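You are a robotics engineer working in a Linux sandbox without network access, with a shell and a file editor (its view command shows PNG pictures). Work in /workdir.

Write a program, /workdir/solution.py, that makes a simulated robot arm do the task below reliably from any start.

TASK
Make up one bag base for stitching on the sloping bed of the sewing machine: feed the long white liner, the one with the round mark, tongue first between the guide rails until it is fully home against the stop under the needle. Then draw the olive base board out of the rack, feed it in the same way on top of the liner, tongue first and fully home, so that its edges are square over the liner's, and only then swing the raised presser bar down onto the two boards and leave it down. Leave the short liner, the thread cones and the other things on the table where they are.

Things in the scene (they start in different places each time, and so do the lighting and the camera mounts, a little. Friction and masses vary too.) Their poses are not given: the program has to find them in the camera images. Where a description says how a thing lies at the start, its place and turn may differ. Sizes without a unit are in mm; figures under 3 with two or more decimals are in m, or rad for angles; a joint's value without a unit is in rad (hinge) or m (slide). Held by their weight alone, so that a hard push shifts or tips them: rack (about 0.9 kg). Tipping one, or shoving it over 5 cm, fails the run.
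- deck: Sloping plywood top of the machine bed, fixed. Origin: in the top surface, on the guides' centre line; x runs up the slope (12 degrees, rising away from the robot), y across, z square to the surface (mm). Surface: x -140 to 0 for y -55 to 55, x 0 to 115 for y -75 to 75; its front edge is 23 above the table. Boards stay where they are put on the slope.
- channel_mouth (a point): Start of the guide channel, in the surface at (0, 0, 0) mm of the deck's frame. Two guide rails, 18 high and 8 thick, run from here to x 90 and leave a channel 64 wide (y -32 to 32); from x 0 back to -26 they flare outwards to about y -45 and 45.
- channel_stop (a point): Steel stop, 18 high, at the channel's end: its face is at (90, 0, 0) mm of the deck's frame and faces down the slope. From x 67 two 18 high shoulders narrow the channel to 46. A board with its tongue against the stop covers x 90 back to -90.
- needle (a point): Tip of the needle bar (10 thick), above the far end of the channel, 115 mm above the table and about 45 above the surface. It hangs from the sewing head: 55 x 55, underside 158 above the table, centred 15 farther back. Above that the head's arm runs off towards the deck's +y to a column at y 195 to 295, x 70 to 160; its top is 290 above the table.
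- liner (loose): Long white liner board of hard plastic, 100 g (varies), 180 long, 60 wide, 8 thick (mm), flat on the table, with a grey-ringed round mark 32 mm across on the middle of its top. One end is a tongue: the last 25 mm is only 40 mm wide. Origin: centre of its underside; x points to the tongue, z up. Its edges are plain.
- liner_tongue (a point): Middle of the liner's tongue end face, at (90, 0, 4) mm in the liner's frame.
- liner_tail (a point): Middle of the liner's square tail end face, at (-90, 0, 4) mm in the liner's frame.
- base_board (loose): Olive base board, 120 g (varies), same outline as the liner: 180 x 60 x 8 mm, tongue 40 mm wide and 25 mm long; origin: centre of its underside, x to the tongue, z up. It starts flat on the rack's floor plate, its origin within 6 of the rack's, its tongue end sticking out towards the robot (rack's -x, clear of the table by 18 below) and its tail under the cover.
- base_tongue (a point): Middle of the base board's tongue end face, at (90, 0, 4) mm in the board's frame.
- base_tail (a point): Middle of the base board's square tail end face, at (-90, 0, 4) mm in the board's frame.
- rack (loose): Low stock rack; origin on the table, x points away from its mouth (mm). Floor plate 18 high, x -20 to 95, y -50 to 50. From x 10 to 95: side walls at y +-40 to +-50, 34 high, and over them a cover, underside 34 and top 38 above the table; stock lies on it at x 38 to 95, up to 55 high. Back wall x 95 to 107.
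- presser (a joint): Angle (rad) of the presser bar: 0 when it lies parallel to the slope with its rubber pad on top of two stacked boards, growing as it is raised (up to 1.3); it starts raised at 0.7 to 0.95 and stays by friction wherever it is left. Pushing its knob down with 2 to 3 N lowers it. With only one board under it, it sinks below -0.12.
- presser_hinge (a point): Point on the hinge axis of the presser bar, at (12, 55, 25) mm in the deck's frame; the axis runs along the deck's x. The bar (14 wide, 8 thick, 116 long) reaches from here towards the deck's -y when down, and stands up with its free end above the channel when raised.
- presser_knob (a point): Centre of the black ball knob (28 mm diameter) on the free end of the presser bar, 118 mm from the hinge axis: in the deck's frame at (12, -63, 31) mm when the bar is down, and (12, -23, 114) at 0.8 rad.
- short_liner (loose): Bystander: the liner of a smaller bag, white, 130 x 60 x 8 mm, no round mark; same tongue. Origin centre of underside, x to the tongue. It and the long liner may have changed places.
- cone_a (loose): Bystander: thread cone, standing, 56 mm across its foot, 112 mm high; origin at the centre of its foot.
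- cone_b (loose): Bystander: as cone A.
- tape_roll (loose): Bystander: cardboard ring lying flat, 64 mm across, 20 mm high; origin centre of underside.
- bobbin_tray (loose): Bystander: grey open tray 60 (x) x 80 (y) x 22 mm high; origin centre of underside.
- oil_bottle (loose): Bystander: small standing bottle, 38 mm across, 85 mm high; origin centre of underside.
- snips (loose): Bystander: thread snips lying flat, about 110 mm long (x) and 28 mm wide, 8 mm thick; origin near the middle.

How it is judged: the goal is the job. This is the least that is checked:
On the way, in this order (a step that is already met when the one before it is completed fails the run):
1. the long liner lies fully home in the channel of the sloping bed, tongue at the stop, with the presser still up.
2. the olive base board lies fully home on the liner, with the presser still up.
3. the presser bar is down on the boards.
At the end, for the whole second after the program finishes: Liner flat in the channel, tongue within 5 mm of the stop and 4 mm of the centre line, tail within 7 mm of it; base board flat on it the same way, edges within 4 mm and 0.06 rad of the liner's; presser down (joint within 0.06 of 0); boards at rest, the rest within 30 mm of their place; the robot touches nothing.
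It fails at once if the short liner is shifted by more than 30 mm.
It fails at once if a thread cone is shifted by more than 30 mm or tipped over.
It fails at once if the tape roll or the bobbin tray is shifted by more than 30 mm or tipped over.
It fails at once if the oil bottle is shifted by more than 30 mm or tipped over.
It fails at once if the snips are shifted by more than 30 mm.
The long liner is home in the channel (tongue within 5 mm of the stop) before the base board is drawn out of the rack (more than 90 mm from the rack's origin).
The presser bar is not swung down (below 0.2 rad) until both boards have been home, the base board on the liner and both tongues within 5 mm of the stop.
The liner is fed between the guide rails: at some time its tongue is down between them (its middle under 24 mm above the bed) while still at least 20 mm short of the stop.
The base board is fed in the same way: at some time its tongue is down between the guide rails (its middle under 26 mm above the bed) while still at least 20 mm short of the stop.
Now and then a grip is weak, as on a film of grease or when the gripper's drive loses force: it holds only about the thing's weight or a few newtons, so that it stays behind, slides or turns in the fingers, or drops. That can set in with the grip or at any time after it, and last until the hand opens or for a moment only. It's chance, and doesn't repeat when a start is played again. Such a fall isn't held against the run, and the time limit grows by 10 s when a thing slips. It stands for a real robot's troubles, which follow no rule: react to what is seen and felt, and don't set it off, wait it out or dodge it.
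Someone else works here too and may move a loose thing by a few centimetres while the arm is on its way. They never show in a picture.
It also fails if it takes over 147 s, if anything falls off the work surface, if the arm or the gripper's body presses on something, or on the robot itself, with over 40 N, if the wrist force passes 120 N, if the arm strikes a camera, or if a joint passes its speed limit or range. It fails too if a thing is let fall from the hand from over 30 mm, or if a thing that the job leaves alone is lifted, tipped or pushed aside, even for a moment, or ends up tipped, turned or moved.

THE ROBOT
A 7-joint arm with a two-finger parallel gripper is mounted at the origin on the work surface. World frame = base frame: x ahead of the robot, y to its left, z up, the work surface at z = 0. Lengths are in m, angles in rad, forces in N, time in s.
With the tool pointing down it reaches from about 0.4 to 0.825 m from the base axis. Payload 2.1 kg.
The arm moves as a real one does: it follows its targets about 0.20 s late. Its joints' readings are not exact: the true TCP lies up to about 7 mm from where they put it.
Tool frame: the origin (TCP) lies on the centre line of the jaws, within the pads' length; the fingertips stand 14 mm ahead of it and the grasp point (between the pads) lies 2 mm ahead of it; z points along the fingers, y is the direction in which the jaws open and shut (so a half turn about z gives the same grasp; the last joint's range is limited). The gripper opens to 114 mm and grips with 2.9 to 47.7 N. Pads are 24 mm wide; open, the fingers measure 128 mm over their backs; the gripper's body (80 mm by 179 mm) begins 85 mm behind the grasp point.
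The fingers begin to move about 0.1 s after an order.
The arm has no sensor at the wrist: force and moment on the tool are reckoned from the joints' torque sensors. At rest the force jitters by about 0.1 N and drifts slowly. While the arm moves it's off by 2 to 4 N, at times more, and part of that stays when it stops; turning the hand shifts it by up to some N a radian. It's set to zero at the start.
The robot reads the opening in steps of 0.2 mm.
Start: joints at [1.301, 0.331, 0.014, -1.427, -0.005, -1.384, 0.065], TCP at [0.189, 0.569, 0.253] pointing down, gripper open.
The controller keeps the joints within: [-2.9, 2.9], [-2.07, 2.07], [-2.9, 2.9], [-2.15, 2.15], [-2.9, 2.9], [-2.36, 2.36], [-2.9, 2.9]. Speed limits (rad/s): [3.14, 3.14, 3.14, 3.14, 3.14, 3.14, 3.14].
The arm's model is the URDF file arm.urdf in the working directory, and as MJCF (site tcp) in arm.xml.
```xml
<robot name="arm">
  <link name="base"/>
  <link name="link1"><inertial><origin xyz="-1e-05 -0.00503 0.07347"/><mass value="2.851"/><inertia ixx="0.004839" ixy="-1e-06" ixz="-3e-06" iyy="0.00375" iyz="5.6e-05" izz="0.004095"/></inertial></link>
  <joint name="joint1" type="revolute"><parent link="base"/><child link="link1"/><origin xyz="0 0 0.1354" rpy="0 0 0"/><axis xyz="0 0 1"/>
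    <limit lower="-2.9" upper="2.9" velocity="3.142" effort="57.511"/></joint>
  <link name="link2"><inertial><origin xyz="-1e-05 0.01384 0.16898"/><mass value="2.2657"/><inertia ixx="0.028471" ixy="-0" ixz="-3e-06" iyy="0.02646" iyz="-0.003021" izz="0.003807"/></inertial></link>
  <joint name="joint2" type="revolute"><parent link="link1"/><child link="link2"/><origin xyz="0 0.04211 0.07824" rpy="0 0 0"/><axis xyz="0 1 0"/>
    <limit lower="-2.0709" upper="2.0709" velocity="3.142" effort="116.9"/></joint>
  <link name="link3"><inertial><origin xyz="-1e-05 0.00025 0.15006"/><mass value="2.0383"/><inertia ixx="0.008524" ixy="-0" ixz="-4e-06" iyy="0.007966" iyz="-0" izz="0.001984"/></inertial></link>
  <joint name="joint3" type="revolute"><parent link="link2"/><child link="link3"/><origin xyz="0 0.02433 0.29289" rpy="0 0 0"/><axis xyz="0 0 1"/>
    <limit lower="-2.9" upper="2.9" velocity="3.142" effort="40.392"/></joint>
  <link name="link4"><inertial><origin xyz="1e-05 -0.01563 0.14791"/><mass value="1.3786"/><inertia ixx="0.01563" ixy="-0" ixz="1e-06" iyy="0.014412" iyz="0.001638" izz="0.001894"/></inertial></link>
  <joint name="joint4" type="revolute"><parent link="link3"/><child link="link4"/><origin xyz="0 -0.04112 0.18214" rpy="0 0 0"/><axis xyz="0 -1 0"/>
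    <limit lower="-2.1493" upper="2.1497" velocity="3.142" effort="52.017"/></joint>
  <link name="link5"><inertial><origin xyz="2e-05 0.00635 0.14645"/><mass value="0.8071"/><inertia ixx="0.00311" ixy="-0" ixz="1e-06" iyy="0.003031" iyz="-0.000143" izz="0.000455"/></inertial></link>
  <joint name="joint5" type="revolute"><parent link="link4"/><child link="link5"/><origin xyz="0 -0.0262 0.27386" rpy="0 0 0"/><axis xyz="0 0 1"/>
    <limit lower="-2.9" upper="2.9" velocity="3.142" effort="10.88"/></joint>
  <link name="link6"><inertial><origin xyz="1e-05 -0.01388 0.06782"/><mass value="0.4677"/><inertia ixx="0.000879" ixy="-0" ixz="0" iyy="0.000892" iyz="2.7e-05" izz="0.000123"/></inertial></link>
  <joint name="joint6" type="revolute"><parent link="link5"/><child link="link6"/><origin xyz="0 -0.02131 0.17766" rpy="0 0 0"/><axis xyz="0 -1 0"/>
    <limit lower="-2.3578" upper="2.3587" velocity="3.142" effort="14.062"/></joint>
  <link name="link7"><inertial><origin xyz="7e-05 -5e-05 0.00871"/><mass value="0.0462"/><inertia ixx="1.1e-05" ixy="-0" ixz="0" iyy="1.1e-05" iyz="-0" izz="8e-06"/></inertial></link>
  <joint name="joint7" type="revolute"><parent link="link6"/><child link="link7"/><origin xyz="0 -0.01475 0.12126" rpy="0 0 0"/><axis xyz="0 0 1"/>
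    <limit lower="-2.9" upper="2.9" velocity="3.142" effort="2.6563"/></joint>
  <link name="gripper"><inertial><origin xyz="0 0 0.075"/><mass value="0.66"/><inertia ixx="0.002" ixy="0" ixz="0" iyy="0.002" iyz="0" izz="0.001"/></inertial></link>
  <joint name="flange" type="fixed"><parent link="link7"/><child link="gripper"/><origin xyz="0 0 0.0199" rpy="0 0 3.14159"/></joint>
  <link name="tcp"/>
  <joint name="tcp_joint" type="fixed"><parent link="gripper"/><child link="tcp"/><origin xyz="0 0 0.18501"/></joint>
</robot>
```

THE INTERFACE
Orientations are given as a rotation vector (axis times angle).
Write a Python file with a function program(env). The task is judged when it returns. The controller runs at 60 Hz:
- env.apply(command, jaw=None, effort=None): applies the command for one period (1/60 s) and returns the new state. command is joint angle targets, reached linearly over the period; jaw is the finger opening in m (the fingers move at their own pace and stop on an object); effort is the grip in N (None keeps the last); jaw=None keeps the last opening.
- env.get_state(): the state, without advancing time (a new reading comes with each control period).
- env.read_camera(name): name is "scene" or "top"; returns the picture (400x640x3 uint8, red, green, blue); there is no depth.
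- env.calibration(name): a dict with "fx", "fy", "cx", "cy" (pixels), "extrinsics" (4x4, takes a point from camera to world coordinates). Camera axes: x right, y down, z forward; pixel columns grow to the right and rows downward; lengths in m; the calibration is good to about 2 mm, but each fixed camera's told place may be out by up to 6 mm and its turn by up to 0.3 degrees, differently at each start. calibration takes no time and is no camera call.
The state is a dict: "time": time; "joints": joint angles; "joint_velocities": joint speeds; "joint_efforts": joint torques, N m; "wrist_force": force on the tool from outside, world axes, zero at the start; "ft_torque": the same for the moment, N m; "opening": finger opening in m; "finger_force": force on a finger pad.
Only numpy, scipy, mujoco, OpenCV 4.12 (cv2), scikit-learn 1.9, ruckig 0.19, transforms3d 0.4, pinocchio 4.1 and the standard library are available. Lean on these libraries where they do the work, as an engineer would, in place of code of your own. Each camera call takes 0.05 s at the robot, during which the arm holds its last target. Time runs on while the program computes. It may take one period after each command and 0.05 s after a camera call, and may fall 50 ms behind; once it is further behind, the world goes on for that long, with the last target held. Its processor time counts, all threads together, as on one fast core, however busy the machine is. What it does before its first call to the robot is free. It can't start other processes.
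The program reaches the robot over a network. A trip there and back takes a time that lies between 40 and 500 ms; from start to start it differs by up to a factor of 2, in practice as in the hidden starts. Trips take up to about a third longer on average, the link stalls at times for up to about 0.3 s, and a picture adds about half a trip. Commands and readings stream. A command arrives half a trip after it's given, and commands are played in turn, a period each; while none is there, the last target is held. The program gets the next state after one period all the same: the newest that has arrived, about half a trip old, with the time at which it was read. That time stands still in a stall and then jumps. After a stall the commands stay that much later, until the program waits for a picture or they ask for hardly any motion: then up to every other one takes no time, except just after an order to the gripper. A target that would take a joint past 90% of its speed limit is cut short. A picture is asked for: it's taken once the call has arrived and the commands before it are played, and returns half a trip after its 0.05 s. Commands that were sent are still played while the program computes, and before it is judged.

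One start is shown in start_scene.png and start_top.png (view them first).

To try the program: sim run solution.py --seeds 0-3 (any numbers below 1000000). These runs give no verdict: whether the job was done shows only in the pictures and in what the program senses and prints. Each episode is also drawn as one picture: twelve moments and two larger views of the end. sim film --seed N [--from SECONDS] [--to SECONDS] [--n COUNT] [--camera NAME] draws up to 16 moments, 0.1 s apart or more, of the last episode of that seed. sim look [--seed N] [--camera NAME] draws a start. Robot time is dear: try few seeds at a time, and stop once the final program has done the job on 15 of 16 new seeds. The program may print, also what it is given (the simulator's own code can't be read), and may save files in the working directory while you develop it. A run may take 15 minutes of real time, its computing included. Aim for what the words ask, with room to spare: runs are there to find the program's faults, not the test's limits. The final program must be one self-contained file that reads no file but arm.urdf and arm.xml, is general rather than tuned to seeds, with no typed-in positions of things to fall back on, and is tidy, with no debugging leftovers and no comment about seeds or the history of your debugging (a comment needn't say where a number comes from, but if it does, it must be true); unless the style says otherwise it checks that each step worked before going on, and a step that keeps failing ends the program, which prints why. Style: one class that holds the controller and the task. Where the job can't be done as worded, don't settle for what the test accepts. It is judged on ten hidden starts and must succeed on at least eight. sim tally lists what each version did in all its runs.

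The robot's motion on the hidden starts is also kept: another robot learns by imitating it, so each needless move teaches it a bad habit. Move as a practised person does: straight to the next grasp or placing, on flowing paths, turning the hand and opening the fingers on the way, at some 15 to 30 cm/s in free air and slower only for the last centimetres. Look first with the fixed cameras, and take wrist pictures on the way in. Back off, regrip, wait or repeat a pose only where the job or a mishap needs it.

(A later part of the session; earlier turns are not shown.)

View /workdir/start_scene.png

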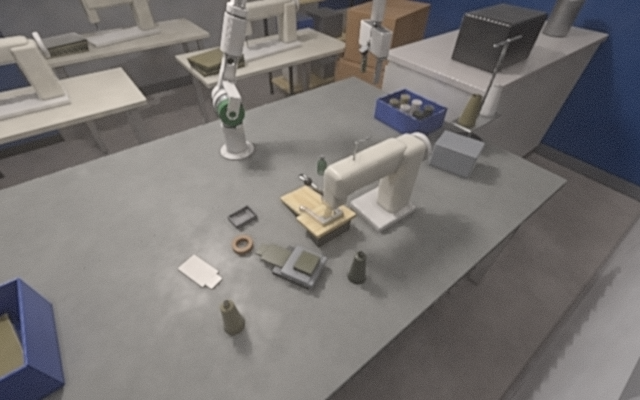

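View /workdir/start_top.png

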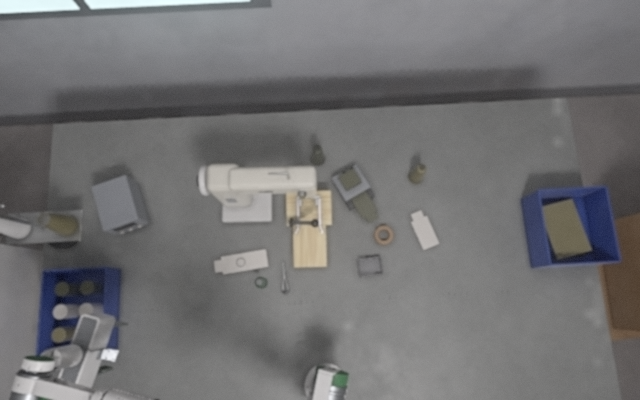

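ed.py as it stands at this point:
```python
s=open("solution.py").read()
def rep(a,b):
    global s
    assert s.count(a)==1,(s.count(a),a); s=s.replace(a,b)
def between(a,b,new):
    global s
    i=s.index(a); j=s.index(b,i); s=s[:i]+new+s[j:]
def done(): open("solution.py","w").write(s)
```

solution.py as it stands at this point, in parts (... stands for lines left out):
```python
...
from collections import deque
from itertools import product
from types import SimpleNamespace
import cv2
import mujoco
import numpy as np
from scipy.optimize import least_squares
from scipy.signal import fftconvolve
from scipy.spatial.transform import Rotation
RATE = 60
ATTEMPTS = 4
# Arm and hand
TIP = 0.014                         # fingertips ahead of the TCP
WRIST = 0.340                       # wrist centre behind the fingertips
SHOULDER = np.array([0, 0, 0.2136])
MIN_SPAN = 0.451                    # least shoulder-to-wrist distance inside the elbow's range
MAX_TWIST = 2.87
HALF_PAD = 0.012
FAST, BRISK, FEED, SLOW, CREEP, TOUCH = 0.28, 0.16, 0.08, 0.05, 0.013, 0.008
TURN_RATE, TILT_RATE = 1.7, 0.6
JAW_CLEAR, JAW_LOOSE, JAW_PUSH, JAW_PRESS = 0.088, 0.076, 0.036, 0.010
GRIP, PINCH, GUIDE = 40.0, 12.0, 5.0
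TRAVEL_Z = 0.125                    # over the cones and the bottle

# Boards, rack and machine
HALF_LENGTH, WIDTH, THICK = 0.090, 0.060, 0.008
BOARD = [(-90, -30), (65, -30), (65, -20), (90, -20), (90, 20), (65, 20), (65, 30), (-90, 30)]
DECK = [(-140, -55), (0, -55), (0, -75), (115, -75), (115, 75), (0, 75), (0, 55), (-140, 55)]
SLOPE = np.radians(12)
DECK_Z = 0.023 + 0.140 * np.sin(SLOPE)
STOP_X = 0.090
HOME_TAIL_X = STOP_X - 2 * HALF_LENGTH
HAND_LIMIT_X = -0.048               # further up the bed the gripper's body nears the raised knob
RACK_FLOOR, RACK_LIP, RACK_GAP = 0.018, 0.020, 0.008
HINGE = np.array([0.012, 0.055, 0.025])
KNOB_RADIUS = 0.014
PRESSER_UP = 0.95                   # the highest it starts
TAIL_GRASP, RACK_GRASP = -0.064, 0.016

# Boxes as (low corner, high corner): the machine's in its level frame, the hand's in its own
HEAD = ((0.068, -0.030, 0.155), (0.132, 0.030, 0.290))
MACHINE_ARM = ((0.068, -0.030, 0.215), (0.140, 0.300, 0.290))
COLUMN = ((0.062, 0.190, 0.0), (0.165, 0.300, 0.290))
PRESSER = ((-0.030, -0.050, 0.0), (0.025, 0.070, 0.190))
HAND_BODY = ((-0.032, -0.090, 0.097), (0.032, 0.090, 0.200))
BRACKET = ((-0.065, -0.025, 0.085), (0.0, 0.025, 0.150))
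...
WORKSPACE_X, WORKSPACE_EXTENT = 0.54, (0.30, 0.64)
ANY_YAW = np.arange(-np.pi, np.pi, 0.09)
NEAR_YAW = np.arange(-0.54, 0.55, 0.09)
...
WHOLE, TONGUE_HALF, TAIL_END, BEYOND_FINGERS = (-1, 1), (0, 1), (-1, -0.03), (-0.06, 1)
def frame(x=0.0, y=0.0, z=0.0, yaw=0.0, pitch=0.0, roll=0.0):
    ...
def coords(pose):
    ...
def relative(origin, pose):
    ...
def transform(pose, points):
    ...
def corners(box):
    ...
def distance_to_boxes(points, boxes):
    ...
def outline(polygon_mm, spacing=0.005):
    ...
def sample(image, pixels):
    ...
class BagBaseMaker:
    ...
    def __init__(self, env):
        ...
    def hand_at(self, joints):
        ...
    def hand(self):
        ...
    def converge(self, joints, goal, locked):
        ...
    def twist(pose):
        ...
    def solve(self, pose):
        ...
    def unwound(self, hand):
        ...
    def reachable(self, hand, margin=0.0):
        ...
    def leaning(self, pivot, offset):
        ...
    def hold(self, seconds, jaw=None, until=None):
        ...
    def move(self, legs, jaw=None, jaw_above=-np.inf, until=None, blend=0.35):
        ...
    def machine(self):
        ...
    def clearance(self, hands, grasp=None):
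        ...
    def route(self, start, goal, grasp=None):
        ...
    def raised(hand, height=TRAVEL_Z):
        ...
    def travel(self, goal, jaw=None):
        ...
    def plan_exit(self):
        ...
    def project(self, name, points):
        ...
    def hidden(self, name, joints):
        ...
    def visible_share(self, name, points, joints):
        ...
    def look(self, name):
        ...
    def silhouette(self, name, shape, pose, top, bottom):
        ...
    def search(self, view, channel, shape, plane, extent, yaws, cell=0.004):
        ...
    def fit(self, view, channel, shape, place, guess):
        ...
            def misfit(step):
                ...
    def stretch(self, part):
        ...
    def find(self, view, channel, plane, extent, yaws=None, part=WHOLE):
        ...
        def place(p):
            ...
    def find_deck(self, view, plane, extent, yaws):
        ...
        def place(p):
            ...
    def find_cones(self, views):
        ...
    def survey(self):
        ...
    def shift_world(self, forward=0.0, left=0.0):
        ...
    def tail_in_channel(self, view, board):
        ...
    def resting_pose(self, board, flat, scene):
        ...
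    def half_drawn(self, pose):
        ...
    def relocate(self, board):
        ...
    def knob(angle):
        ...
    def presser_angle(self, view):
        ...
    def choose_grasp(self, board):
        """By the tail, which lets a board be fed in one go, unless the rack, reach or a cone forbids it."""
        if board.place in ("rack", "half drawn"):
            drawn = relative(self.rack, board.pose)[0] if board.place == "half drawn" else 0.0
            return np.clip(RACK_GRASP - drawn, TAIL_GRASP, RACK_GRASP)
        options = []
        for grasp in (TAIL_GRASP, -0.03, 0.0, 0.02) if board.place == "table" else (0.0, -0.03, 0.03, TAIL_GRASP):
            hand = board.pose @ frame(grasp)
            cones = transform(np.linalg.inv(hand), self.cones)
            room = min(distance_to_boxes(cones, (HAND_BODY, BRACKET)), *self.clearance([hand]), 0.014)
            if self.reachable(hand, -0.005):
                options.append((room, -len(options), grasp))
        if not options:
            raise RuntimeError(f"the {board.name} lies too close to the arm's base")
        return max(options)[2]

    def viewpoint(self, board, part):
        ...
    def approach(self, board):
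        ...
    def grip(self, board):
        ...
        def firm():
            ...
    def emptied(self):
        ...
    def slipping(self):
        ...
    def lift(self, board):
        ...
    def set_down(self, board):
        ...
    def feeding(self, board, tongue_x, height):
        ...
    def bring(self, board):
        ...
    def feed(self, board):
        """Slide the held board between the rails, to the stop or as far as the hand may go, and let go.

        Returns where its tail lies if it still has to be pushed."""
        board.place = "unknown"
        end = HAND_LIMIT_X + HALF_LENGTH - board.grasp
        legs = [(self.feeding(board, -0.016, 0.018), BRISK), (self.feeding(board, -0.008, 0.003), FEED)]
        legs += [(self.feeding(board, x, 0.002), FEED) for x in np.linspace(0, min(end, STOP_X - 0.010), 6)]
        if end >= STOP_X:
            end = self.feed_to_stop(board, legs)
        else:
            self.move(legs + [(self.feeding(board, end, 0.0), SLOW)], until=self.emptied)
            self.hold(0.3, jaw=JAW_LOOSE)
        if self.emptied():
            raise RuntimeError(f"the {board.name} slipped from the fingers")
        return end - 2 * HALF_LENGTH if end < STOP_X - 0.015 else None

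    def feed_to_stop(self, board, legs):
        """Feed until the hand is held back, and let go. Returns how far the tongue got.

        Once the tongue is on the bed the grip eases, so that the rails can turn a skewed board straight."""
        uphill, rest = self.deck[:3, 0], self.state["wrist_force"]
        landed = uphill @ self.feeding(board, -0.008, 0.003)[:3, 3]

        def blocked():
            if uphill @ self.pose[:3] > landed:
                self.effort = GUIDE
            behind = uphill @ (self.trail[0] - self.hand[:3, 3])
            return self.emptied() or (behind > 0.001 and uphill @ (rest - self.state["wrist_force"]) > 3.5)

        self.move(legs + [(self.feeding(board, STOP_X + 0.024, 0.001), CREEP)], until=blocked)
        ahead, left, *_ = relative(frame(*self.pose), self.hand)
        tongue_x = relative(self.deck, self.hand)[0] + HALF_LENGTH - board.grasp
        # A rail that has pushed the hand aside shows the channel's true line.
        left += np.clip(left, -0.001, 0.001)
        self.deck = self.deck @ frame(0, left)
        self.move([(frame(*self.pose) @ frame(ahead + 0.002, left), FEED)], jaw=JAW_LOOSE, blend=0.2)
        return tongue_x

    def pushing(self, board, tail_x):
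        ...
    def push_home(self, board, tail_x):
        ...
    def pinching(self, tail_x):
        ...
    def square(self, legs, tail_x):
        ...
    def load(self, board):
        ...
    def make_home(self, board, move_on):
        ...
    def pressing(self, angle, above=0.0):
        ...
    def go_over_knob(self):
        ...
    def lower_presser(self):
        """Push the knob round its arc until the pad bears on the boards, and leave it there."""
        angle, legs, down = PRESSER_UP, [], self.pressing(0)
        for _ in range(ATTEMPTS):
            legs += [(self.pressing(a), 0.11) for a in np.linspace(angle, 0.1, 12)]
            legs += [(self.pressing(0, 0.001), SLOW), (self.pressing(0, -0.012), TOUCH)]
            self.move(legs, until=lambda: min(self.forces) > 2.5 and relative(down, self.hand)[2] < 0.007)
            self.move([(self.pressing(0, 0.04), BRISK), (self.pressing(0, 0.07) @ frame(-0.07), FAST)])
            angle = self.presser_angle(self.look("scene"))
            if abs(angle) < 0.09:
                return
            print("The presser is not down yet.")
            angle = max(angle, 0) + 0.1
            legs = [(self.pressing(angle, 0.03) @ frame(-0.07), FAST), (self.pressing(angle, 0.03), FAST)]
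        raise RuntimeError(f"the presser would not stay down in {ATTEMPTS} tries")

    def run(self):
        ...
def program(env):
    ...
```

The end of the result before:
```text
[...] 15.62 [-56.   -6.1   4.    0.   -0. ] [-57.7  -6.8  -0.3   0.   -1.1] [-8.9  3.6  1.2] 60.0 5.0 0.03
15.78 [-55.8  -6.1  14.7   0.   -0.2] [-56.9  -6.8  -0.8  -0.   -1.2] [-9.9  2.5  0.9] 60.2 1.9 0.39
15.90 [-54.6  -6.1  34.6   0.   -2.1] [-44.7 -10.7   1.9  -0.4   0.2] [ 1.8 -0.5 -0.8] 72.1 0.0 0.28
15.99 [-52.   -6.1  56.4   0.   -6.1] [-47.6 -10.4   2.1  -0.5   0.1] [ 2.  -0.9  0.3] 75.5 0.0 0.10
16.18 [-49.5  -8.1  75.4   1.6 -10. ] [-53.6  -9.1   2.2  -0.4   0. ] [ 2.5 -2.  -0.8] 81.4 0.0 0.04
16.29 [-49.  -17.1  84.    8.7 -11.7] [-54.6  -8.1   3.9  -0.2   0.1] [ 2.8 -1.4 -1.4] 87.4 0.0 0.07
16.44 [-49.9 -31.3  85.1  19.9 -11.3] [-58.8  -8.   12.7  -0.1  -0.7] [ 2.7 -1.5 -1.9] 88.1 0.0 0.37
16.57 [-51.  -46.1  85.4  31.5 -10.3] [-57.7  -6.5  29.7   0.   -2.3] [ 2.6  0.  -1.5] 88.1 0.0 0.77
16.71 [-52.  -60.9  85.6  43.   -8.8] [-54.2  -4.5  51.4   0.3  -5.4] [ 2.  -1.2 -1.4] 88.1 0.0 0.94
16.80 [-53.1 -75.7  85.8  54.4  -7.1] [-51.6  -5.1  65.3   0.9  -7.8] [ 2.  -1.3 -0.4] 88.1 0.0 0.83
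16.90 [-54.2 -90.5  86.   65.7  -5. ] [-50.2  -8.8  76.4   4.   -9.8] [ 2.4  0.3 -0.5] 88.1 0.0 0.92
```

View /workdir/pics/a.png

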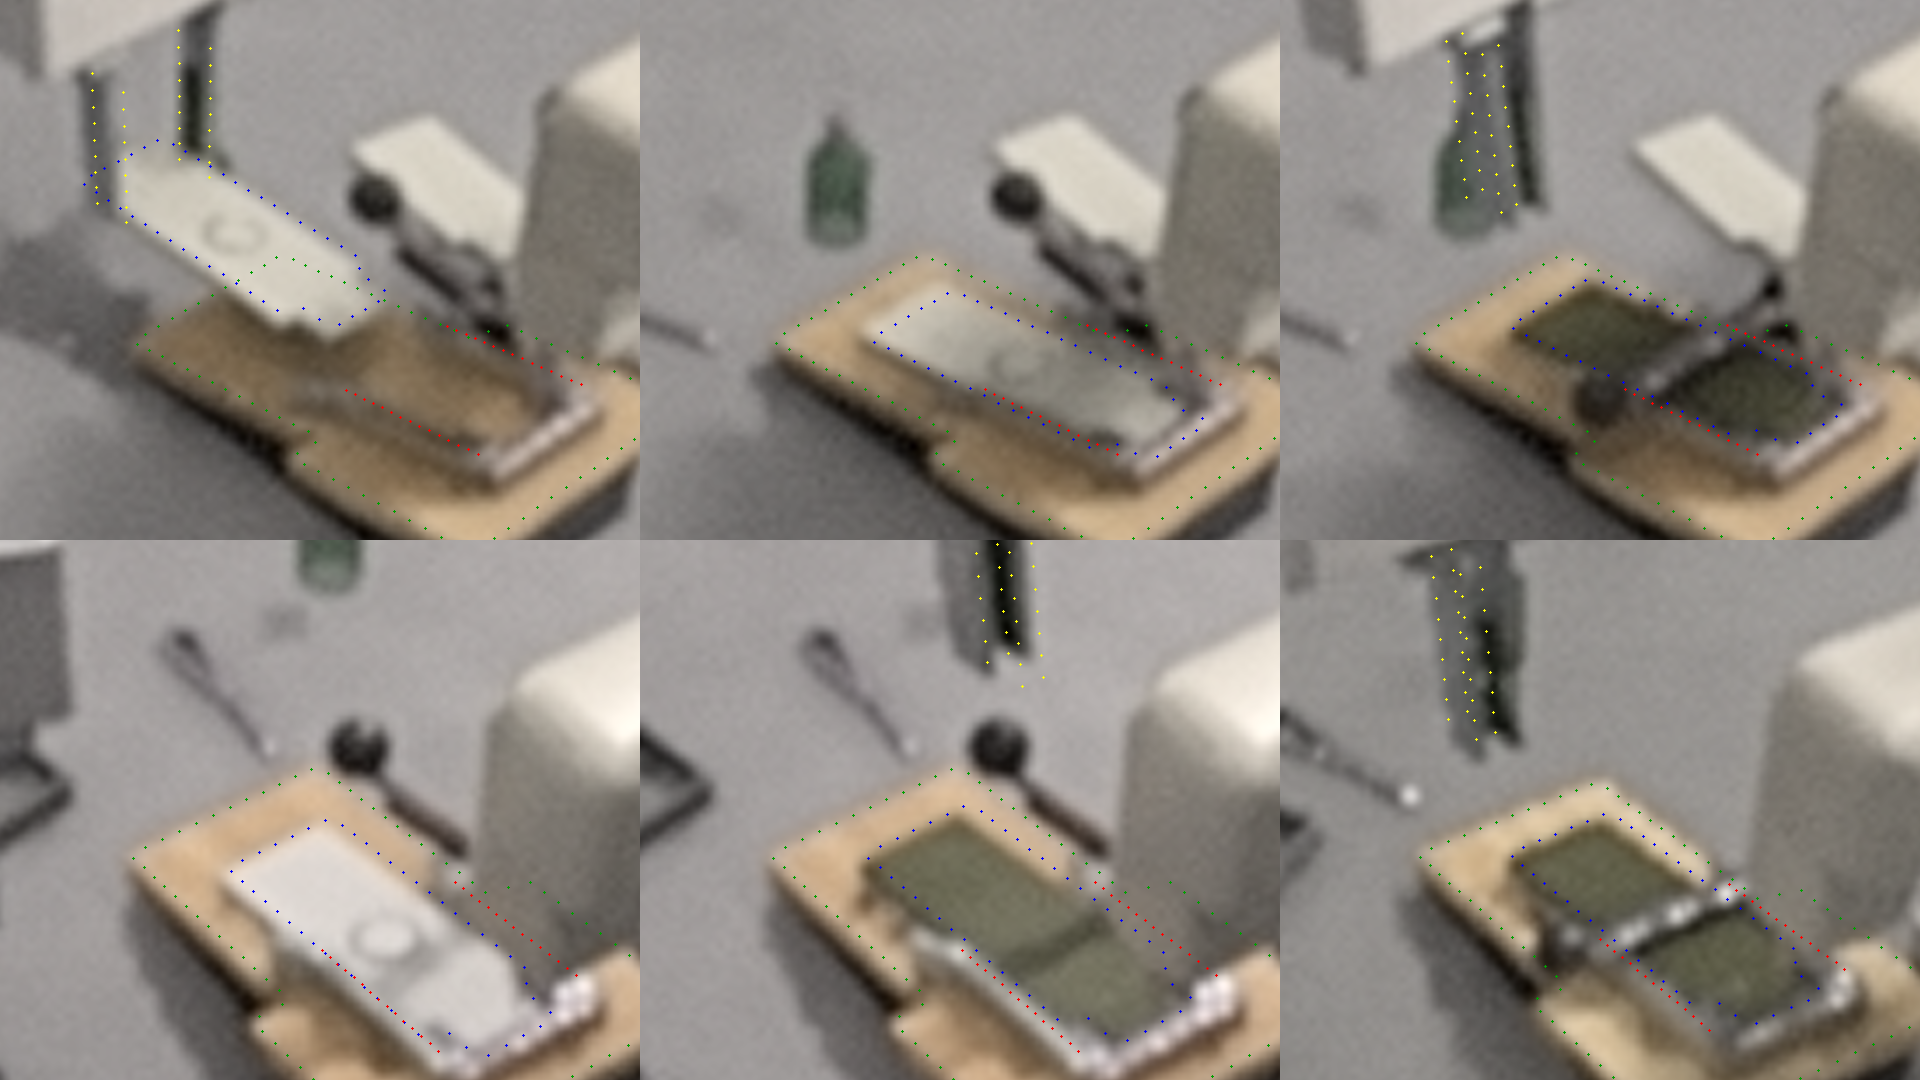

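```bash
cd /workdir; python3 - <<'E'
from ed import *
rep("CREEP, TOUCH = 0.28, 0.16, 0.08, 0.05, 0.013, 0.008","CREEP, TOUCH = 0.28, 0.16, 0.08, 0.05, 0.012, 0.007")
rep("""(self.feeding(board, -0.008, 0.003), FEED)]
        legs += [(self.feeding(board, x, 0.002), FEED)""","""(self.feeding(board, -0.008, HOVER), FEED)]
        legs += [(self.feeding(board, x, HOVER), FEED)""")
rep("(self.feeding(board, end, 0.0), SLOW)","(self.feeding(board, end, 0.001), SLOW)")
rep("TAIL_GRASP, RACK_GRASP =","HOVER = 0.004                       # a board is fed this far above what it will lie on\nTAIL_GRASP, RACK_GRASP =")
between("        Once the tongue is on the bed","        ahead, left, *_ = relative(frame(*self.pose), self.hand)","""        Between the rails the grip eases, so that they can turn a skewed board straight.\"\"\"
        uphill, rest = self.deck[:3, 0], self.state["wrist_force"]
        ease, firm = (uphill @ self.feeding(board, x, HOVER)[:3, 3] for x in (0.020, STOP_X - 0.004))
        reached = deque(maxlen=round(0.25 * RATE))

        def blocked():
            self.effort = GUIDE if ease < uphill @ self.pose[:3] < firm else GRIP
            reached.append(uphill @ self.hand[:3, 3])
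            stalled = reached[-1] - reached[0] < 0.001 and uphill @ self.trail[0] - reached[-1] > 0.001
            return self.emptied() or (stalled and uphill @ (rest - self.state["wrist_force"]) > 3.0)

        self.move(legs + [(self.feeding(board, STOP_X + 0.024, HOVER), CREEP)], until=blocked)
""")
rep("""        self.move([(frame(*self.pose) @ frame(ahead + 0.002, left), FEED)], jaw=JAW_LOOSE, blend=0.2)
""","""        self.move([(frame(*self.pose) @ frame(ahead + 0.001, left), FEED)], blend=0.2)
        self.hold(0.1)
        self.hold(0.25, jaw=JAW_LOOSE)
""")
rep("*self.clearance([hand]), 0.014)","self.clearance([hand])[0] + 0.008, 0.014)")
rep("[(self.pressing(0, 0.001), SLOW), (self.pressing(0, -0.012), TOUCH)]","[(self.pressing(0), SLOW), (self.pressing(0, -0.010), 0.005)]")
rep("if abs(angle) < 0.09:","if angle < 0.11:")
done()
s=open("mkdev.sh").read()
s=s.replace("    try: r.m.run()\n","""    try:
        r.m.run(); m=r.m; t=m.state["time"]; D0=r.pics[2]; m.presser=0; m.travel(m.raised(m.deck@frame(-.1,-.25,.15),.2)); m.hold(.2); v=m.look("top")
        x,y,yaw=m.find_deck(v,m.deck,(.02,.02),[0]); D=frame(x,y,DECK_Z,yaw,SLOPE)
        p,q=BagBaseMaker.find(m,v,"drab",D@frame(0,0,THICK),(.02,.01),None,TAIL_END); e=relative(D,p)
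        print("FINAL t=%.1f tail x %.1f y %.1f q %.2f presser %.2f"%(t,e[0]*1e3-90,e[1]*1e3,q,BagBaseMaker.presser_angle(m,v)))
""")
open("mkdev.sh","w").write(s)
E
./mkdev.sh; sim run dev.py --seeds 3,7,8,9
```

```text
seed 3: ran (46.96 s, 0.25 s of it while the program computed)
  peaks (forces smoothed over 0.04 s; joint_speed as a share of its limit): {'wrist_N': 20.35, 'joint_speed': 0.47}; upsets: ['liner was moved 25 mm at 5.1 s']
  printed:
     1.2 presser 0.86
     1.2 pic 1 top white [ -68.5 -453.1   88.9] 1.00
     1.2 pic 1 top olive [  14.  -278.5  175.4] 0.98
     6.5 pic 2 scene white [22.4 12.3 -0. ] 1.00
     9.8 gripped table -64 z1.7 open 60.4
     14.6 pic 3 scene white [-0.4  3.4  2.4] 0.88
     18.6 stop at 89.1 left -0.9
     22.5 pic 4 scene olive [ 0.  -0.8 -0.7] 0.95
     22.5 pic 4 scene pale [18.3  0.   0. ] 1.00
     22.5 tail -91.7
     24.5 gripped rack 16 z1.7 open 59.5
     29.2 pic 5 scene olive [ 0.7  2.  -1.8] 0.67
     35.5 push from -154 True 0.6
     39.0 pic 6 scene drab [22.4 -3.3  0. ] 1.00
     39.0 tail -87.6
     43.4 presser -0.00
     43.4 pressed 8.3 N at [ 0.2 -1.1 -3.4]
    Both boards are home and the presser is down.
    FINAL t=43.4 tail x -91.8 y 0.2 q 1.00 presser 0.08
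    runs/r2249542.pkl deck [561.1 193.1   2. ] qmax [214. 276.]
seed 7: ran (50.73 s, 0.27 s of it while the program computed)
  peaks (forces smoothed over 0.04 s; joint_speed as a share of its limit): {'wrist_N': 21.1, 'joint_speed': 0.49}
  printed:
     1.2 presser 0.92
     1.2 pic 1 top white [ -98.4 -344.3 -156.1] 1.00
     1.2 pic 1 top olive [  66.2 -208.6  167.4] 1.00
     6.0 pic 2 scene white [ 3.6 -0.3 -0. ] 0.95
     9.3 gripped table -64 z1.4 open 59.8
    Trying again: the liner slipped from the fingers.
     12.6 pic 3 scene white [ 1.4 -6.6  0.5] 1.00
     14.5 gripped table -64 z1.4 open 59.7
     18.7 pic 4 scene white [1.8 7.9 2.1] 0.82
     22.7 stop at 89.8 left -0.8
     26.4 pic 5 scene olive [3.4 2.1 0.9] 0.95
     26.4 pic 5 scene pale [16.3  2.1 -0. ] 1.00
     26.4 tail -93.7
     28.4 gripped rack 16 z1.4 open 59.7
     33.2 pic 6 scene olive [-18.    0.7  -1.1] 0.74
     38.9 push from -163 True -6.8
     42.6 pic 7 scene drab [18.7  0.  -0. ] 1.00
     42.6 tail -91.3
     47.1 presser 0.02
     47.1 pressed 9.7 N at [-0.1 -1.1 -3.3]
    Both boards are home and the presser is down.
    FINAL t=47.1 tail x -91.8 y -0.0 q 1.00 presser 0.06
    runs/r2249680.pkl deck [572.2 116.9  -6.1] qmax [214. 287.]
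seed 8: ran (46.91 s, 0.23 s of it while the program computed)
  peaks (forces smoothed over 0.04 s; joint_speed as a share of its limit): {'wrist_N': 22.35, 'joint_speed': 0.49}; upsets: ['liner was moved 16 mm at 5.6 s']
  printed:
     1.2 presser 0.88
     1.2 pic 1 top white [ -78.4 -383.8   18.9] 1.00
     1.2 pic 1 top olive [  79.1 -228.7  172.3] 1.00
     6.2 pic 2 scene white [16.3 15.9 -0.1] 1.00
     9.7 gripped table -64 z1.3 open 59.7
     14.1 pic 3 scene white [-5.2 -2.3  2.4] 0.78
     18.3 stop at 91.0 left -1.9
     22.2 pic 4 scene olive [-0.3 -6.8  1.2] 0.95
     22.2 pic 4 scene pale [21.6  3.2  0. ] 0.97
     22.2 tail -88.4
     24.2 gripped rack 16 z1.3 open 60.5
     29.1 pic 5 scene olive [ 3.2  5.1 -3.4] 0.73
     35.2 push from -152 True -0.7
     38.8 pic 6 scene drab [24.1  1.9  0. ] 1.00
     38.8 tail -85.9
     43.4 presser 0.04
     43.4 pressed 10.4 N at [-0.1 -0.9 -3.7]
    Both boards are home and the presser is down.
    FINAL t=43.4 tail x -91.6 y 2.9 q 0.97 presser 0.10
    runs/r2249496.pkl deck [521.8 172.    6.6] qmax [214. 286.]
seed 9: ran (44.91 s, 0.28 s of it while the program computed)
  peaks (forces smoothed over 0.04 s; joint_speed as a share of its limit): {'wrist_N': 22.0, 'joint_speed': 0.49}; upsets: ['liner was moved 22 mm at 3.6 s']
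  printed:
     1.4 presser 0.86
     1.4 pic 1 top white [ -7.3 306.   85.6] 1.00
     1.4 pic 1 top olive [  -2.7 -279.9  160.1] 0.98
     4.1 pic 2 top white [-12.7  18.   -0.2] 1.00
     8.0 gripped table -64 z1.3 open 59.7
     11.3 pic 3 scene white [-7.9 10.6 -1.1] 0.91
     15.4 stop at 88.4 left 2.4
     19.4 pic 4 scene olive [-2.4 -0.8  0.9] 0.95
     19.4 pic 4 scene pale [20.8 -5.8 -0. ] 1.00
     19.4 tail -89.2
     21.5 gripped rack 16 z1.3 open 59.5
     26.5 pic 5 scene olive [ 3.2 -2.9  0.3] 0.86
     32.8 push from -152 True 1.0
     36.5 pic 6 scene drab [23.4 -8.4 -0. ] 0.78
     36.5 tail -86.6
     41.2 presser -0.02
     41.2 pressed 8.6 N at [-0.2  1.1 -3.1]
    Both boards are home and the presser is down.
    FINAL t=41.2 tail x -89.5 y -5.3 q 0.92 presser -0.04
    runs/r2249478.pkl deck [607.4  77.9   6.2] qmax [213. 287.]
seed 3 drawn, picture: /workdir/pics/film_31_3.png
seed 7 drawn, picture: /workdir/pics/film_31_7.png
seed 8 drawn, picture: /workdir/pics/film_31_8.png
seed 9 drawn, picture: /workdir/pics/film_31_9.png
4 run
```

```bash
cd /workdir && wc solution.py && cat -n solution.py | sed -n 1,420p
```

```bash
cd /workdir && cat -n solution.py | sed -n 421,1000p
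```

```bash
cd /workdir && cat mkdev.sh ed.py show.py; ls; sim tally
```

```text
  888  5431 47507 solution.py
     1	"""Make up one bag base: feed the liner, feed the base board onto it, lower the presser.
     2	
     3	Poses are 4x4 frames. The hand's frame has its origin between the fingertips, z towards the
     4	wrist and y along the jaws; x points to the tongue of a held board, which keeps the bracket on
     5	the gripper's back away from the machine. A "grasp" is the place along a board's x where it is held.
     6	
     7	The cameras give places to within about a centimetre. Touch supplies the rest: the table gives the
     8	height, the guide rails the channel's line and the stop its end.
     9	"""
    10	from collections import deque
    11	from itertools import product
    12	from types import SimpleNamespace
    13	
    14	import cv2
    15	import mujoco
    16	import numpy as np
    17	from scipy.optimize import least_squares
    18	from scipy.signal import fftconvolve
    19	from scipy.spatial.transform import Rotation
    20	
    21	RATE = 60
    22	ATTEMPTS = 4
    23	
    24	# Arm and hand
    25	TIP = 0.014                         # fingertips ahead of the TCP
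    26	WRIST = 0.340                       # wrist centre behind the fingertips
    27	SHOULDER = np.array([0, 0, 0.2136])
    28	MIN_SPAN = 0.451                    # least shoulder-to-wrist distance inside the elbow's range
    29	MAX_TWIST = 2.87
    30	HALF_PAD = 0.012
    31	FAST, BRISK, FEED, SLOW, CREEP, TOUCH = 0.28, 0.16, 0.08, 0.05, 0.012, 0.007
    32	TURN_RATE, TILT_RATE = 1.7, 0.6
    33	JAW_CLEAR, JAW_LOOSE, JAW_PUSH, JAW_PRESS = 0.088, 0.076, 0.036, 0.010
    34	GRIP, PINCH, GUIDE = 40.0, 12.0, 5.0
    35	TRAVEL_Z = 0.125                    # over the cones and the bottle
    36	
    37	# Boards, rack and machine
    38	HALF_LENGTH, WIDTH, THICK = 0.090, 0.060, 0.008
    39	BOARD = [(-90, -30), (65, -30), (65, -20), (90, -20), (90, 20), (65, 20), (65, 30), (-90, 30)]
    40	DECK = [(-140, -55), (0, -55), (0, -75), (115, -75), (115, 75), (0, 75), (0, 55), (-140, 55)]
    41	SLOPE = np.radians(12)
    42	DECK_Z = 0.023 + 0.140 * np.sin(SLOPE)
    43	STOP_X = 0.090
    44	HOME_TAIL_X = STOP_X - 2 * HALF_LENGTH
    45	HAND_LIMIT_X = -0.048               # further up the bed the gripper's body nears the raised knob
    46	RACK_FLOOR, RACK_LIP, RACK_GAP = 0.018, 0.020, 0.008
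    47	HINGE = np.array([0.012, 0.055, 0.025])
    48	KNOB_RADIUS = 0.014
    49	PRESSER_UP = 0.95                   # the highest it starts
    50	HOVER = 0.004                       # a board is fed this far above what it will lie on
    51	TAIL_GRASP, RACK_GRASP = -0.064, 0.016
    52	
    53	# Boxes as (low corner, high corner): the machine's in its level frame, the hand's in its own
    54	HEAD = ((0.068, -0.030, 0.155), (0.132, 0.030, 0.290))
    55	MACHINE_ARM = ((0.068, -0.030, 0.215), (0.140, 0.300, 0.290))
    56	COLUMN = ((0.062, 0.190, 0.0), (0.165, 0.300, 0.290))
    57	PRESSER = ((-0.030, -0.050, 0.0), (0.025, 0.070, 0.190))
    58	HAND_BODY = ((-0.032, -0.090, 0.097), (0.032, 0.090, 0.200))
    59	BRACKET = ((-0.065, -0.025, 0.085), (0.0, 0.025, 0.150))
    60	
    61	# Searching the pictures
    62	WORKSPACE_X, WORKSPACE_EXTENT = 0.54, (0.30, 0.64)
    63	ANY_YAW = np.arange(-np.pi, np.pi, 0.09)
    64	NEAR_YAW = np.arange(-0.54, 0.55, 0.09)
    65	# Stretches of a board's x
    66	WHOLE, TONGUE_HALF, TAIL_END, BEYOND_FINGERS = (-1, 1), (0, 1), (-1, -0.03), (-0.06, 1)
    67	
    68	
    69	def frame(x=0.0, y=0.0, z=0.0, yaw=0.0, pitch=0.0, roll=0.0):
    70	    """Frame turned by yaw about z, with its x axis raised by pitch, then rolled about that axis."""
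    71	    pose = np.eye(4)
    72	    pose[:3, :3] = Rotation.from_euler("ZYX", [yaw, -pitch, roll]).as_matrix()
    73	    pose[:3, 3] = x, y, z
    74	    return pose
    75	
    76	
    77	def coords(pose):
    78	    """The x, y, z, yaw, pitch and roll of a frame."""
    79	    return np.array([*pose[:3, 3], np.arctan2(pose[1, 0], pose[0, 0]), np.arcsin(pose[2, 0]),
    80	                     np.arctan2(pose[2, 1], pose[2, 2])])
    81	
    82	
    83	def relative(origin, pose):
    84	    return coords(np.linalg.inv(origin) @ pose)
    85	
    86	
    87	def transform(pose, points):
    88	    return np.asarray(points) @ pose[:3, :3].T + pose[:3, 3]
    89	
    90	
    91	def corners(box):
    92	    return np.array(list(product(*zip(*box))))
    93	
    94	
    95	def distance_to_boxes(points, boxes):
    96	    return min(np.linalg.norm(points - np.clip(points, *box), axis=1).min(initial=1.0) for box in boxes)
    97	
    98	
    99	def outline(polygon_mm, spacing=0.005):
   100	    """Points along an anticlockwise polygon, and their outward normals."""
   101	    polygon = np.c_[np.array(polygon_mm) / 1000, np.zeros(len(polygon_mm))]
   102	    points, normals = [], []
   103	    for a, b in zip(polygon, np.roll(polygon, -1, axis=0)):
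   104	        length = np.linalg.norm(b - a)
   105	        along = (b - a) / length
   106	        for s in np.linspace(0.004, length - 0.004, max(1, int(length / spacing))):
   107	            points.append(a + s * along)
   108	            normals.append([along[1], -along[0], 0])
   109	    return np.array(points), np.array(normals)
   110	
   111	
   112	def sample(image, pixels):
   113	    grid = pixels.reshape(len(pixels), -1, 2).astype(np.float32)
   114	    return cv2.remap(image, grid, None, cv2.INTER_CUBIC, borderMode=cv2.BORDER_REPLICATE).reshape(pixels.shape[:-1])
   115	
   116	
   117	class BagBaseMaker:
   118	    """Controller and task. A step that goes wrong raises RuntimeError, and `make_home` tries again."""
   119	
   120	    def __init__(self, env):
   121	        self.model = mujoco.MjModel.from_xml_path("arm.xml")
   122	        self.data = mujoco.MjData(self.model)
   123	        self.edge = outline(BOARD)
   124	        self.env = env
   125	        self.cameras = {name: dict(env.calibration(name)) for name in ("top", "scene")}
   126	        for camera in self.cameras.values():
   127	            camera["extrinsics"] = np.array(camera["extrinsics"], float)
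   128	        self.state = env.get_state()
   129	        self.joints = np.array(self.state["joints"], float)     # commanded
   130	        self.z_error, self.height_known = 0.0, False            # height by the joints minus true height
   131	        self.pose = coords(self.hand_at(self.joints))           # commanded
   132	        self.trail = deque(maxlen=round(0.9 * RATE))            # the latest commanded positions
   133	        self.forces = deque([0.0], maxlen=5)                    # the latest pad forces
   134	        self.lookout = frame(*self.pose)                        # from here the arm hides nothing
   135	        self.exit = []                                          # legs that take the hand clear, still to run
   136	        self.deck = self.rack = self.free_spot = self.cones = None
   137	        self.presser, self.effort = PRESSER_UP, GRIP
   138	        self.liner = SimpleNamespace(name="liner", channel="white", on_wood="pale", floor=0.0,
   139	                                     place="table", pose=None, grasp=TAIL_GRASP, sighted=False)
   140	        self.base = SimpleNamespace(name="base board", channel="olive", on_wood="drab", floor=THICK,
   141	                                    place="rack", pose=None, grasp=RACK_GRASP, sighted=False)
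   142	
   143	    # ---------------------------------------------------------------- kinematics
   144	
   145	    def hand_at(self, joints):
   146	        self.data.qpos[:] = joints
   147	        mujoco.mj_kinematics(self.model, self.data)
   148	        hand = np.eye(4)
   149	        hand[:3, :3] = self.data.site_xmat[0].reshape(3, 3) * [1, -1, -1]
   150	        hand[:3, 3] = self.data.site_xpos[0] - TIP * hand[:3, 2] - [0, 0, self.z_error]
   151	        return hand
   152	
   153	    @property
   154	    def hand(self):
   155	        """The hand's frame as last measured."""
   156	        return self.hand_at(self.state["joints"])
   157	
   158	    def converge(self, joints, goal, locked):
   159	        """Newton steps towards a hand frame with one joint held."""
   160	        free = np.arange(7) != locked
   161	        jacobian = np.zeros((6, 7))
   162	        for _ in range(20):
   163	            hand = self.hand_at(joints)
   164	            error = np.r_[goal[:3, 3] - hand[:3, 3] + TIP * (goal[:3, 2] - hand[:3, 2]),
   165	                          Rotation.from_matrix(goal[:3, :3] @ hand[:3, :3].T).as_rotvec()]
   166	            if np.abs(error).max() < 2e-5:
   167	                break
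   168	            mujoco.mj_comPos(self.model, self.data)
   169	            mujoco.mj_jacSite(self.model, self.data, jacobian[:3], jacobian[3:], 0)
   170	            step = np.linalg.solve(jacobian[:, free], error)
   171	            joints[free] += step / max(1.0, np.abs(step).max() / 0.4)
   172	        return joints
   173	
   174	    @staticmethod
   175	    def twist(pose):
   176	        """About what the last joint reads at these coordinates with the elbow upright."""
   177	        return np.arctan2(pose[1], pose[0]) - pose[3] + 0.07
   178	
   179	    def solve(self, pose):
   180	        """Joints for hand coordinates; the elbow swings out where the last joint runs short."""
   181	        twist, goal = self.twist(pose), frame(*pose)
   182	        swing = -np.sign(twist) * 1.1 * max(0.0, abs(twist) - 2.45) ** 2
   183	        joints = self.joints.copy()
   184	        joints[[0, 2, 6]] = twist + pose[3] - 0.8 * swing, swing, twist + 0.5 * swing
   185	        joints = self.converge(joints, goal, locked=2)
   186	        if abs(joints[6]) > MAX_TWIST:
   187	            joints[6] = np.sign(joints[6]) * MAX_TWIST
   188	            joints = self.converge(joints, goal, locked=6)
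   189	        return joints
   190	
   191	    def unwound(self, hand):
   192	        """Coordinates of a hand frame, with the yaw that suits the last joint's range."""
   193	        pose = coords(hand)
   194	        pose[3] += 2 * np.pi * np.floor((self.twist(pose) + 3.03) / (2 * np.pi))
   195	        return pose
   196	
   197	    def reachable(self, hand, margin=0.0):
   198	        return np.linalg.norm(transform(hand, [0, 0, WRIST + self.z_error]) - SHOULDER) >= MIN_SPAN + margin
   199	
   200	    def leaning(self, pivot, offset):
   201	        """The hand at an offset from a pivot, leant forward about it as far as reach demands."""
   202	        low, high = 0.0, 0.6
   203	        if self.reachable(pivot @ offset):
   204	            return pivot @ offset
   205	        while high - low > 0.002:
   206	            middle = (low + high) / 2
   207	            low, high = (low, middle) if self.reachable(pivot @ frame(pitch=-middle) @ offset) else (middle, high)
   208	        return pivot @ frame(pitch=-high) @ offset
   209	
   210	    # ---------------------------------------------------------------- motion
   211	
   212	    def hold(self, seconds, jaw=None, until=None):
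   213	        for _ in range(round(seconds * RATE)):
   214	            self.trail.append(self.pose[:3])
   215	            self.state = self.env.apply(self.joints, jaw=jaw, effort=self.effort)
   216	            self.forces.append(self.state["finger_force"])
   217	            if until and until():
   218	                return True
   219	        return False
   220	
   221	    def move(self, legs, jaw=None, jaw_above=-np.inf, until=None, blend=0.35):
   222	        """Flow through (hand frame or coordinates, speed) legs. True if `until` cut it short.
   223	
   224	        The fingers go to `jaw` on the way, once the hand is higher than `jaw_above`."""
   225	        poses, times = [self.pose], [0.0]
   226	        for goal, speed in legs:
   227	            if goal.shape == (4, 4):
   228	                goal = coords(goal)
   229	                goal[3] += 2 * np.pi * np.round((poses[-1][3] - goal[3]) / (2 * np.pi))
   230	            change = goal - poses[-1]
   231	            turn = max(abs(change[3]), abs(self.twist(goal) - self.twist(poses[-1])))
   232	            times.append(times[-1] + max(np.linalg.norm(change[:3]) / speed, turn / TURN_RATE,
   233	                                         np.linalg.norm(change[4:]) / TILT_RATE, 1e-3))
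   234	            poses.append(goal)
   235	        window = np.hanning(round(blend * RATE) + 2)[1:-1, None]
   236	        ticks = np.arange(2 - len(window), times[-1] * RATE + len(window)) / RATE
   237	        path = np.column_stack([np.interp(ticks, times, column) for column in np.transpose(poses)])
   238	        for pose in fftconvolve(path, window / window.sum(), mode="valid", axes=0):
   239	            self.pose, self.joints = pose, self.solve(pose)
   240	            if self.hold(1 / RATE, jaw if pose[2] > jaw_above else None, until=until):
   241	                return True
   242	        return False
   243	
   244	    @property
   245	    def machine(self):
   246	        """Level frame on the table under the deck's origin."""
   247	        x, y, _, yaw, *_ = coords(self.deck)
   248	        return frame(x, y, 0, yaw)
   249	
   250	    def clearance(self, hands, grasp=None):
   251	        """For each hand frame, the distance from the machine to the hand and to a board it holds."""
   252	        points = [corners(HAND_BODY), corners(BRACKET), [[0, -0.05, 0], [0, 0.05, 0], [0.032, 0, 0.1]]]
   253	        if grasp is not None:
   254	            points.append(self.edge[0][::3] - [grasp, 0, 0])
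   255	        points, to_machine = np.vstack(points), np.linalg.inv(self.machine)
   256	        return [distance_to_boxes(transform(to_machine @ hand, points), (HEAD, MACHINE_ARM, COLUMN, PRESSER))
   257	                for hand in hands]
   258	
   259	    def route(self, start, goal, grasp=None):
   260	        """Legs between two raised hand frames, bowed away from the machine as far as needed."""
   261	        a, b, away = coords(start), self.unwound(goal), -self.machine[:3, 0]
   262	        a[3] += 2 * np.pi * np.round((self.pose[3] - a[3]) / (2 * np.pi))
   263	        options = []
   264	        for bow, lead in product((0, 0.03, 0.06, 0.10, 0.15), (0, 0.8, -0.8)):
   265	            path = []
   266	            for t in np.linspace(0, 1, 17):
   267	                pose = a + t * (b - a)
   268	                pose[:3] += 4 * t * (1 - t) * bow * away
   269	                pose[3] += lead * t * (1 - t) * (b[3] - a[3])
   270	                hand = frame(*pose)
   271	                while 0 < t < 1 and not self.reachable(hand, 0.005):
   272	                    pose[:3] += [*(0.002 * pose[:2] / np.linalg.norm(pose[:2])), 0.001]
   273	                    hand[:3, 3] = pose[:3]
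   274	                path.append((pose, hand))
   275	            gaps = self.clearance([hand for _, hand in path], grasp)
   276	            options.append((min(gaps), path))
   277	            if min(gaps) >= min(0.025, gaps[0] - 0.003, gaps[-1] - 0.003):
   278	                break
   279	        return [(pose, FAST) for pose, _ in max(options, key=lambda option: option[0])[1]]
   280	
   281	    @staticmethod
   282	    def raised(hand, height=TRAVEL_Z):
   283	        """The upright hand at travel height over a hand frame."""
   284	        x, y, z, yaw, *_ = coords(hand)
   285	        return frame(x, y, max(z, height), yaw)
   286	
   287	    def travel(self, goal, jaw=None):
   288	        """Leave wherever the hand is and go, empty, to a raised hand frame."""
   289	        legs, self.exit = self.exit, []
   290	        self.move(legs + self.route(legs[-1][0] if legs else frame(*self.pose), goal), jaw=jaw, blend=0.45)
   291	
   292	    def plan_exit(self):
   293	        """Have the next travel begin by rising clear."""
   294	        here = frame(*self.pose)
   295	        if self.pose[2] < TRAVEL_Z - 0.01:
   296	            self.exit = [(here @ frame(z=0.025), BRISK), (self.raised(here @ frame(z=0.045)), FAST)]
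   297	
   298	    # ---------------------------------------------------------------- vision
   299	
   300	    def project(self, name, points):
   301	        camera = self.cameras[name]
   302	        local = (np.asarray(points) - camera["extrinsics"][:3, 3]) @ camera["extrinsics"][:3, :3]
   303	        return local[..., :2] / local[..., 2:] * [camera["fx"], camera["fy"]] + [camera["cx"], camera["cy"]]
   304	
   305	    def hidden(self, name, joints):
   306	        """Mask of the pixels covered by the robot at these joints, the machine and the raised presser."""
   307	        mask = np.zeros((400, 640), np.uint8)
   308	        hand = self.hand_at(joints)
   309	        solids = [transform(hand, corners(box)) for box in (HAND_BODY, BRACKET)]
   310	        for side in np.array([-1, 1]) * (self.state["opening"] / 2 + 0.004):
   311	            solids.append(transform(hand, corners(((-0.015, side - 0.007, 0), (0.015, side + 0.007, 0.1)))))
   312	        if self.deck is not None:
   313	            solids += [transform(self.machine, corners(box)) for box in (HEAD, MACHINE_ARM, COLUMN)]
   314	            knob = self.knob(self.presser)
   315	            solids.append(transform(self.deck, np.vstack([corners((end - 0.007, end + 0.007)) for end in (HINGE, knob)])))
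   316	            solids.append(transform(self.deck, corners((knob - 0.012, knob + 0.012))))
   317	        for solid in solids:
   318	            cv2.fillConvexPoly(mask, cv2.convexHull(np.rint(self.project(name, solid)).astype(np.int32)), 1)
   319	        origins, axes = self.data.xpos, self.data.xmat.reshape(-1, 3, 3)[:, :, 1]
   320	        bones = [(origins[body], origins[body + 1], 0.042) for body in range(1, 8)]
   321	        bones += [(origins[body], origins[body] + 0.08 * axes[body], 0.05) for body in (4, 6)]
   322	        camera = self.cameras[name]
   323	        for a, b, radius in bones:
   324	            depth = ((a + b) / 2 - camera["extrinsics"][:3, 3]) @ camera["extrinsics"][:3, 2]
   325	            ends = np.rint(self.project(name, [a, b])).astype(int).tolist()
   326	            cv2.line(mask, *ends, 1, round(2 * radius * camera["fx"] / depth))
   327	        return mask.astype(np.float32)
   328	
   329	    def visible_share(self, name, points, joints):
   330	        return np.mean(sample(self.hidden(name, joints), self.project(name, points)) < 0.5)
   331	
   332	    def look(self, name):
   333	        """A picture, balanced on the table's grey, as channels in each of which one thing stands out."""
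   334	        image = cv2.GaussianBlur(self.env.read_camera(name).astype(np.float32), (0, 0), 0.6)
   335	        self.state = self.env.get_state()
   336	        image *= 120 / np.median(image[130:330:4, 160:480:4].reshape(-1, 3), axis=0)
   337	        red, green, blue = cv2.split(image)
   338	        yellow = (red + green) / 2 - blue
   339	        return SimpleNamespace(name=name, hidden=self.hidden(name, self.state["joints"]), grey=(red + green + blue) / 3,
   340	                               yellow=yellow, white=blue / 3, pale=blue / 3 - 0.4 * yellow, drab=0.5 * green - 0.7 * red,
   341	                               olive=cv2.GaussianBlur(2 * yellow - 2.6 * (red - green), (0, 0), 0.9))
   342	
   343	    def silhouette(self, name, shape, pose, top, bottom):
   344	        """Outline of a slab as seen: at `bottom` where its side faces the camera, else at `top`."""
   345	        points, normals = shape
   346	        eye = transform(np.linalg.inv(pose), self.cameras[name]["extrinsics"][:3, 3])
   347	        facing = np.sum((eye - points) * normals, axis=1) > 0
   348	        return points + np.outer(np.where(facing, bottom, top), [0, 0, 1]), normals
   349	
   350	    def search(self, view, channel, shape, plane, extent, yaws, cell=0.004):
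   351	        """The x, y and yaw in a plane at which an outline best matches the picture's edges."""
   352	        points, normals = shape[0][::2], shape[1][::2]
   353	        rim = int(np.linalg.norm(points, axis=1).max() / cell) + 2
   354	        xs, ys = (cell * np.arange(-round(half / cell) - rim, round(half / cell) + rim + 1) for half in extent)
   355	        grid = np.stack([*np.meshgrid(xs, ys), np.zeros((len(ys), len(xs)))], axis=-1)
   356	        pixels = self.project(view.name, transform(plane, grid))
   357	        gy, gx = np.gradient(cv2.GaussianBlur(sample(getattr(view, channel), pixels), (0, 0), 0.7))
   358	        weight = (sample(view.hidden, pixels) < 0.5) / np.sqrt(gx ** 2 + gy ** 2 + 4.0)
   359	        gx, gy = gx * weight, gy * weight
   360	        rows, columns = len(ys) - 2 * rim, len(xs) - 2 * rim
   361	        sides = [(normal, (normals == normal).all(axis=1)) for normal in np.unique(normals, axis=0)]
   362	        best = (-np.inf,)
   363	        for yaw in yaws:
   364	            turn = frame(yaw=yaw)
   365	            cells = np.rint(transform(turn, points)[:, :2] / cell).astype(int) + rim
   366	            total = np.zeros((rows, columns), np.float32)
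   367	            for normal, side in sides:
   368	                nx, ny, _ = transform(turn, normal).tolist()
   369	                response = nx * gx + ny * gy
   370	                for i, j in cells[side]:
   371	                    total -= response[j:j + rows, i:i + columns]
   372	            j, i = np.unravel_index(total.argmax(), total.shape)
   373	            best = max(best, (total[j, i], xs[i + rim], ys[j + rim], yaw))
   374	        return best[1:]
   375	
   376	    def fit(self, view, channel, shape, place, guess):
   377	        """Refine the parameters of `place` until the outline lies on the picture's edges.
   378	
   379	        Returns them with their quality: the share of the visible outline that found its edge."""
   380	        points, normals = shape
   381	        image, guess = getattr(view, channel), np.array(guess, float)
   382	        for reach in (3.0, 2.5):
   383	            pose = place(guess)
   384	            pixels = self.project(view.name, transform(pose, points))
   385	            along = self.project(view.name, transform(pose, points + 0.001 * np.cross([0, 0, 1], normals))) - pixels
   386	            out = along[:, ::-1] * [-1, 1] / np.linalg.norm(along, axis=1, keepdims=True)
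   387	            offsets = np.arange(-reach, reach + 0.01, 0.125)
   388	            lines = pixels[:, None] + offsets[:, None] * out[:, None]
   389	            drop = sample(image, lines - out[:, None]) - sample(image, lines + out[:, None])
   390	            peak, contrast = drop.argmax(axis=1), drop.max(axis=1)
   391	            visible = sample(view.hidden, pixels) < 0.5
   392	            good = visible & (peak > 0) & (peak < len(offsets) - 1) & (contrast > 2.0)
   393	            if good.sum() < 8:
   394	                return guess, 0.0
   395	            edges = pixels + offsets[peak, None] * out
   396	
   397	            def misfit(step):
   398	                gaps = self.project(view.name, transform(place(guess + step), points[good])) - edges[good]
   399	                return np.r_[np.sum(gaps * out[good], axis=1), 50 * step[:2]]
   400	
   401	            result = least_squares(misfit, np.zeros(len(guess)), loss="soft_l1", f_scale=0.7, ftol=1e-4)
   402	            guess = guess + result.x
   403	        return guess, np.sum(np.abs(result.fun[:good.sum()]) < 1.2) / visible.sum()
   404	
   405	    def stretch(self, part):
   406	        keep = (self.edge[0][:, 0] > part[0]) & (self.edge[0][:, 0] < part[1])
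   407	        return self.edge[0][keep], self.edge[1][keep]
   408	
   409	    def find(self, view, channel, plane, extent, yaws=None, part=WHOLE):
   410	        """A board lying in a plane, within `extent` of its origin: (pose, quality).
   411	
   412	        Without `yaws` the board is known to lie along the plane's x."""
   413	        shape = self.stretch(part)
   414	        bottom = THICK if channel in ("white", "pale") else 0.002     # shaded sides have colour, but little brightness
   415	        guess = self.search(view, channel, shape, plane @ frame(z=(THICK + bottom) / 2), extent,
   416	                            [0] if yaws is None else yaws)
   417	
   418	        def place(p):
   419	            return plane @ frame(p[0], p[1], 0, *p[2:])
   420
```

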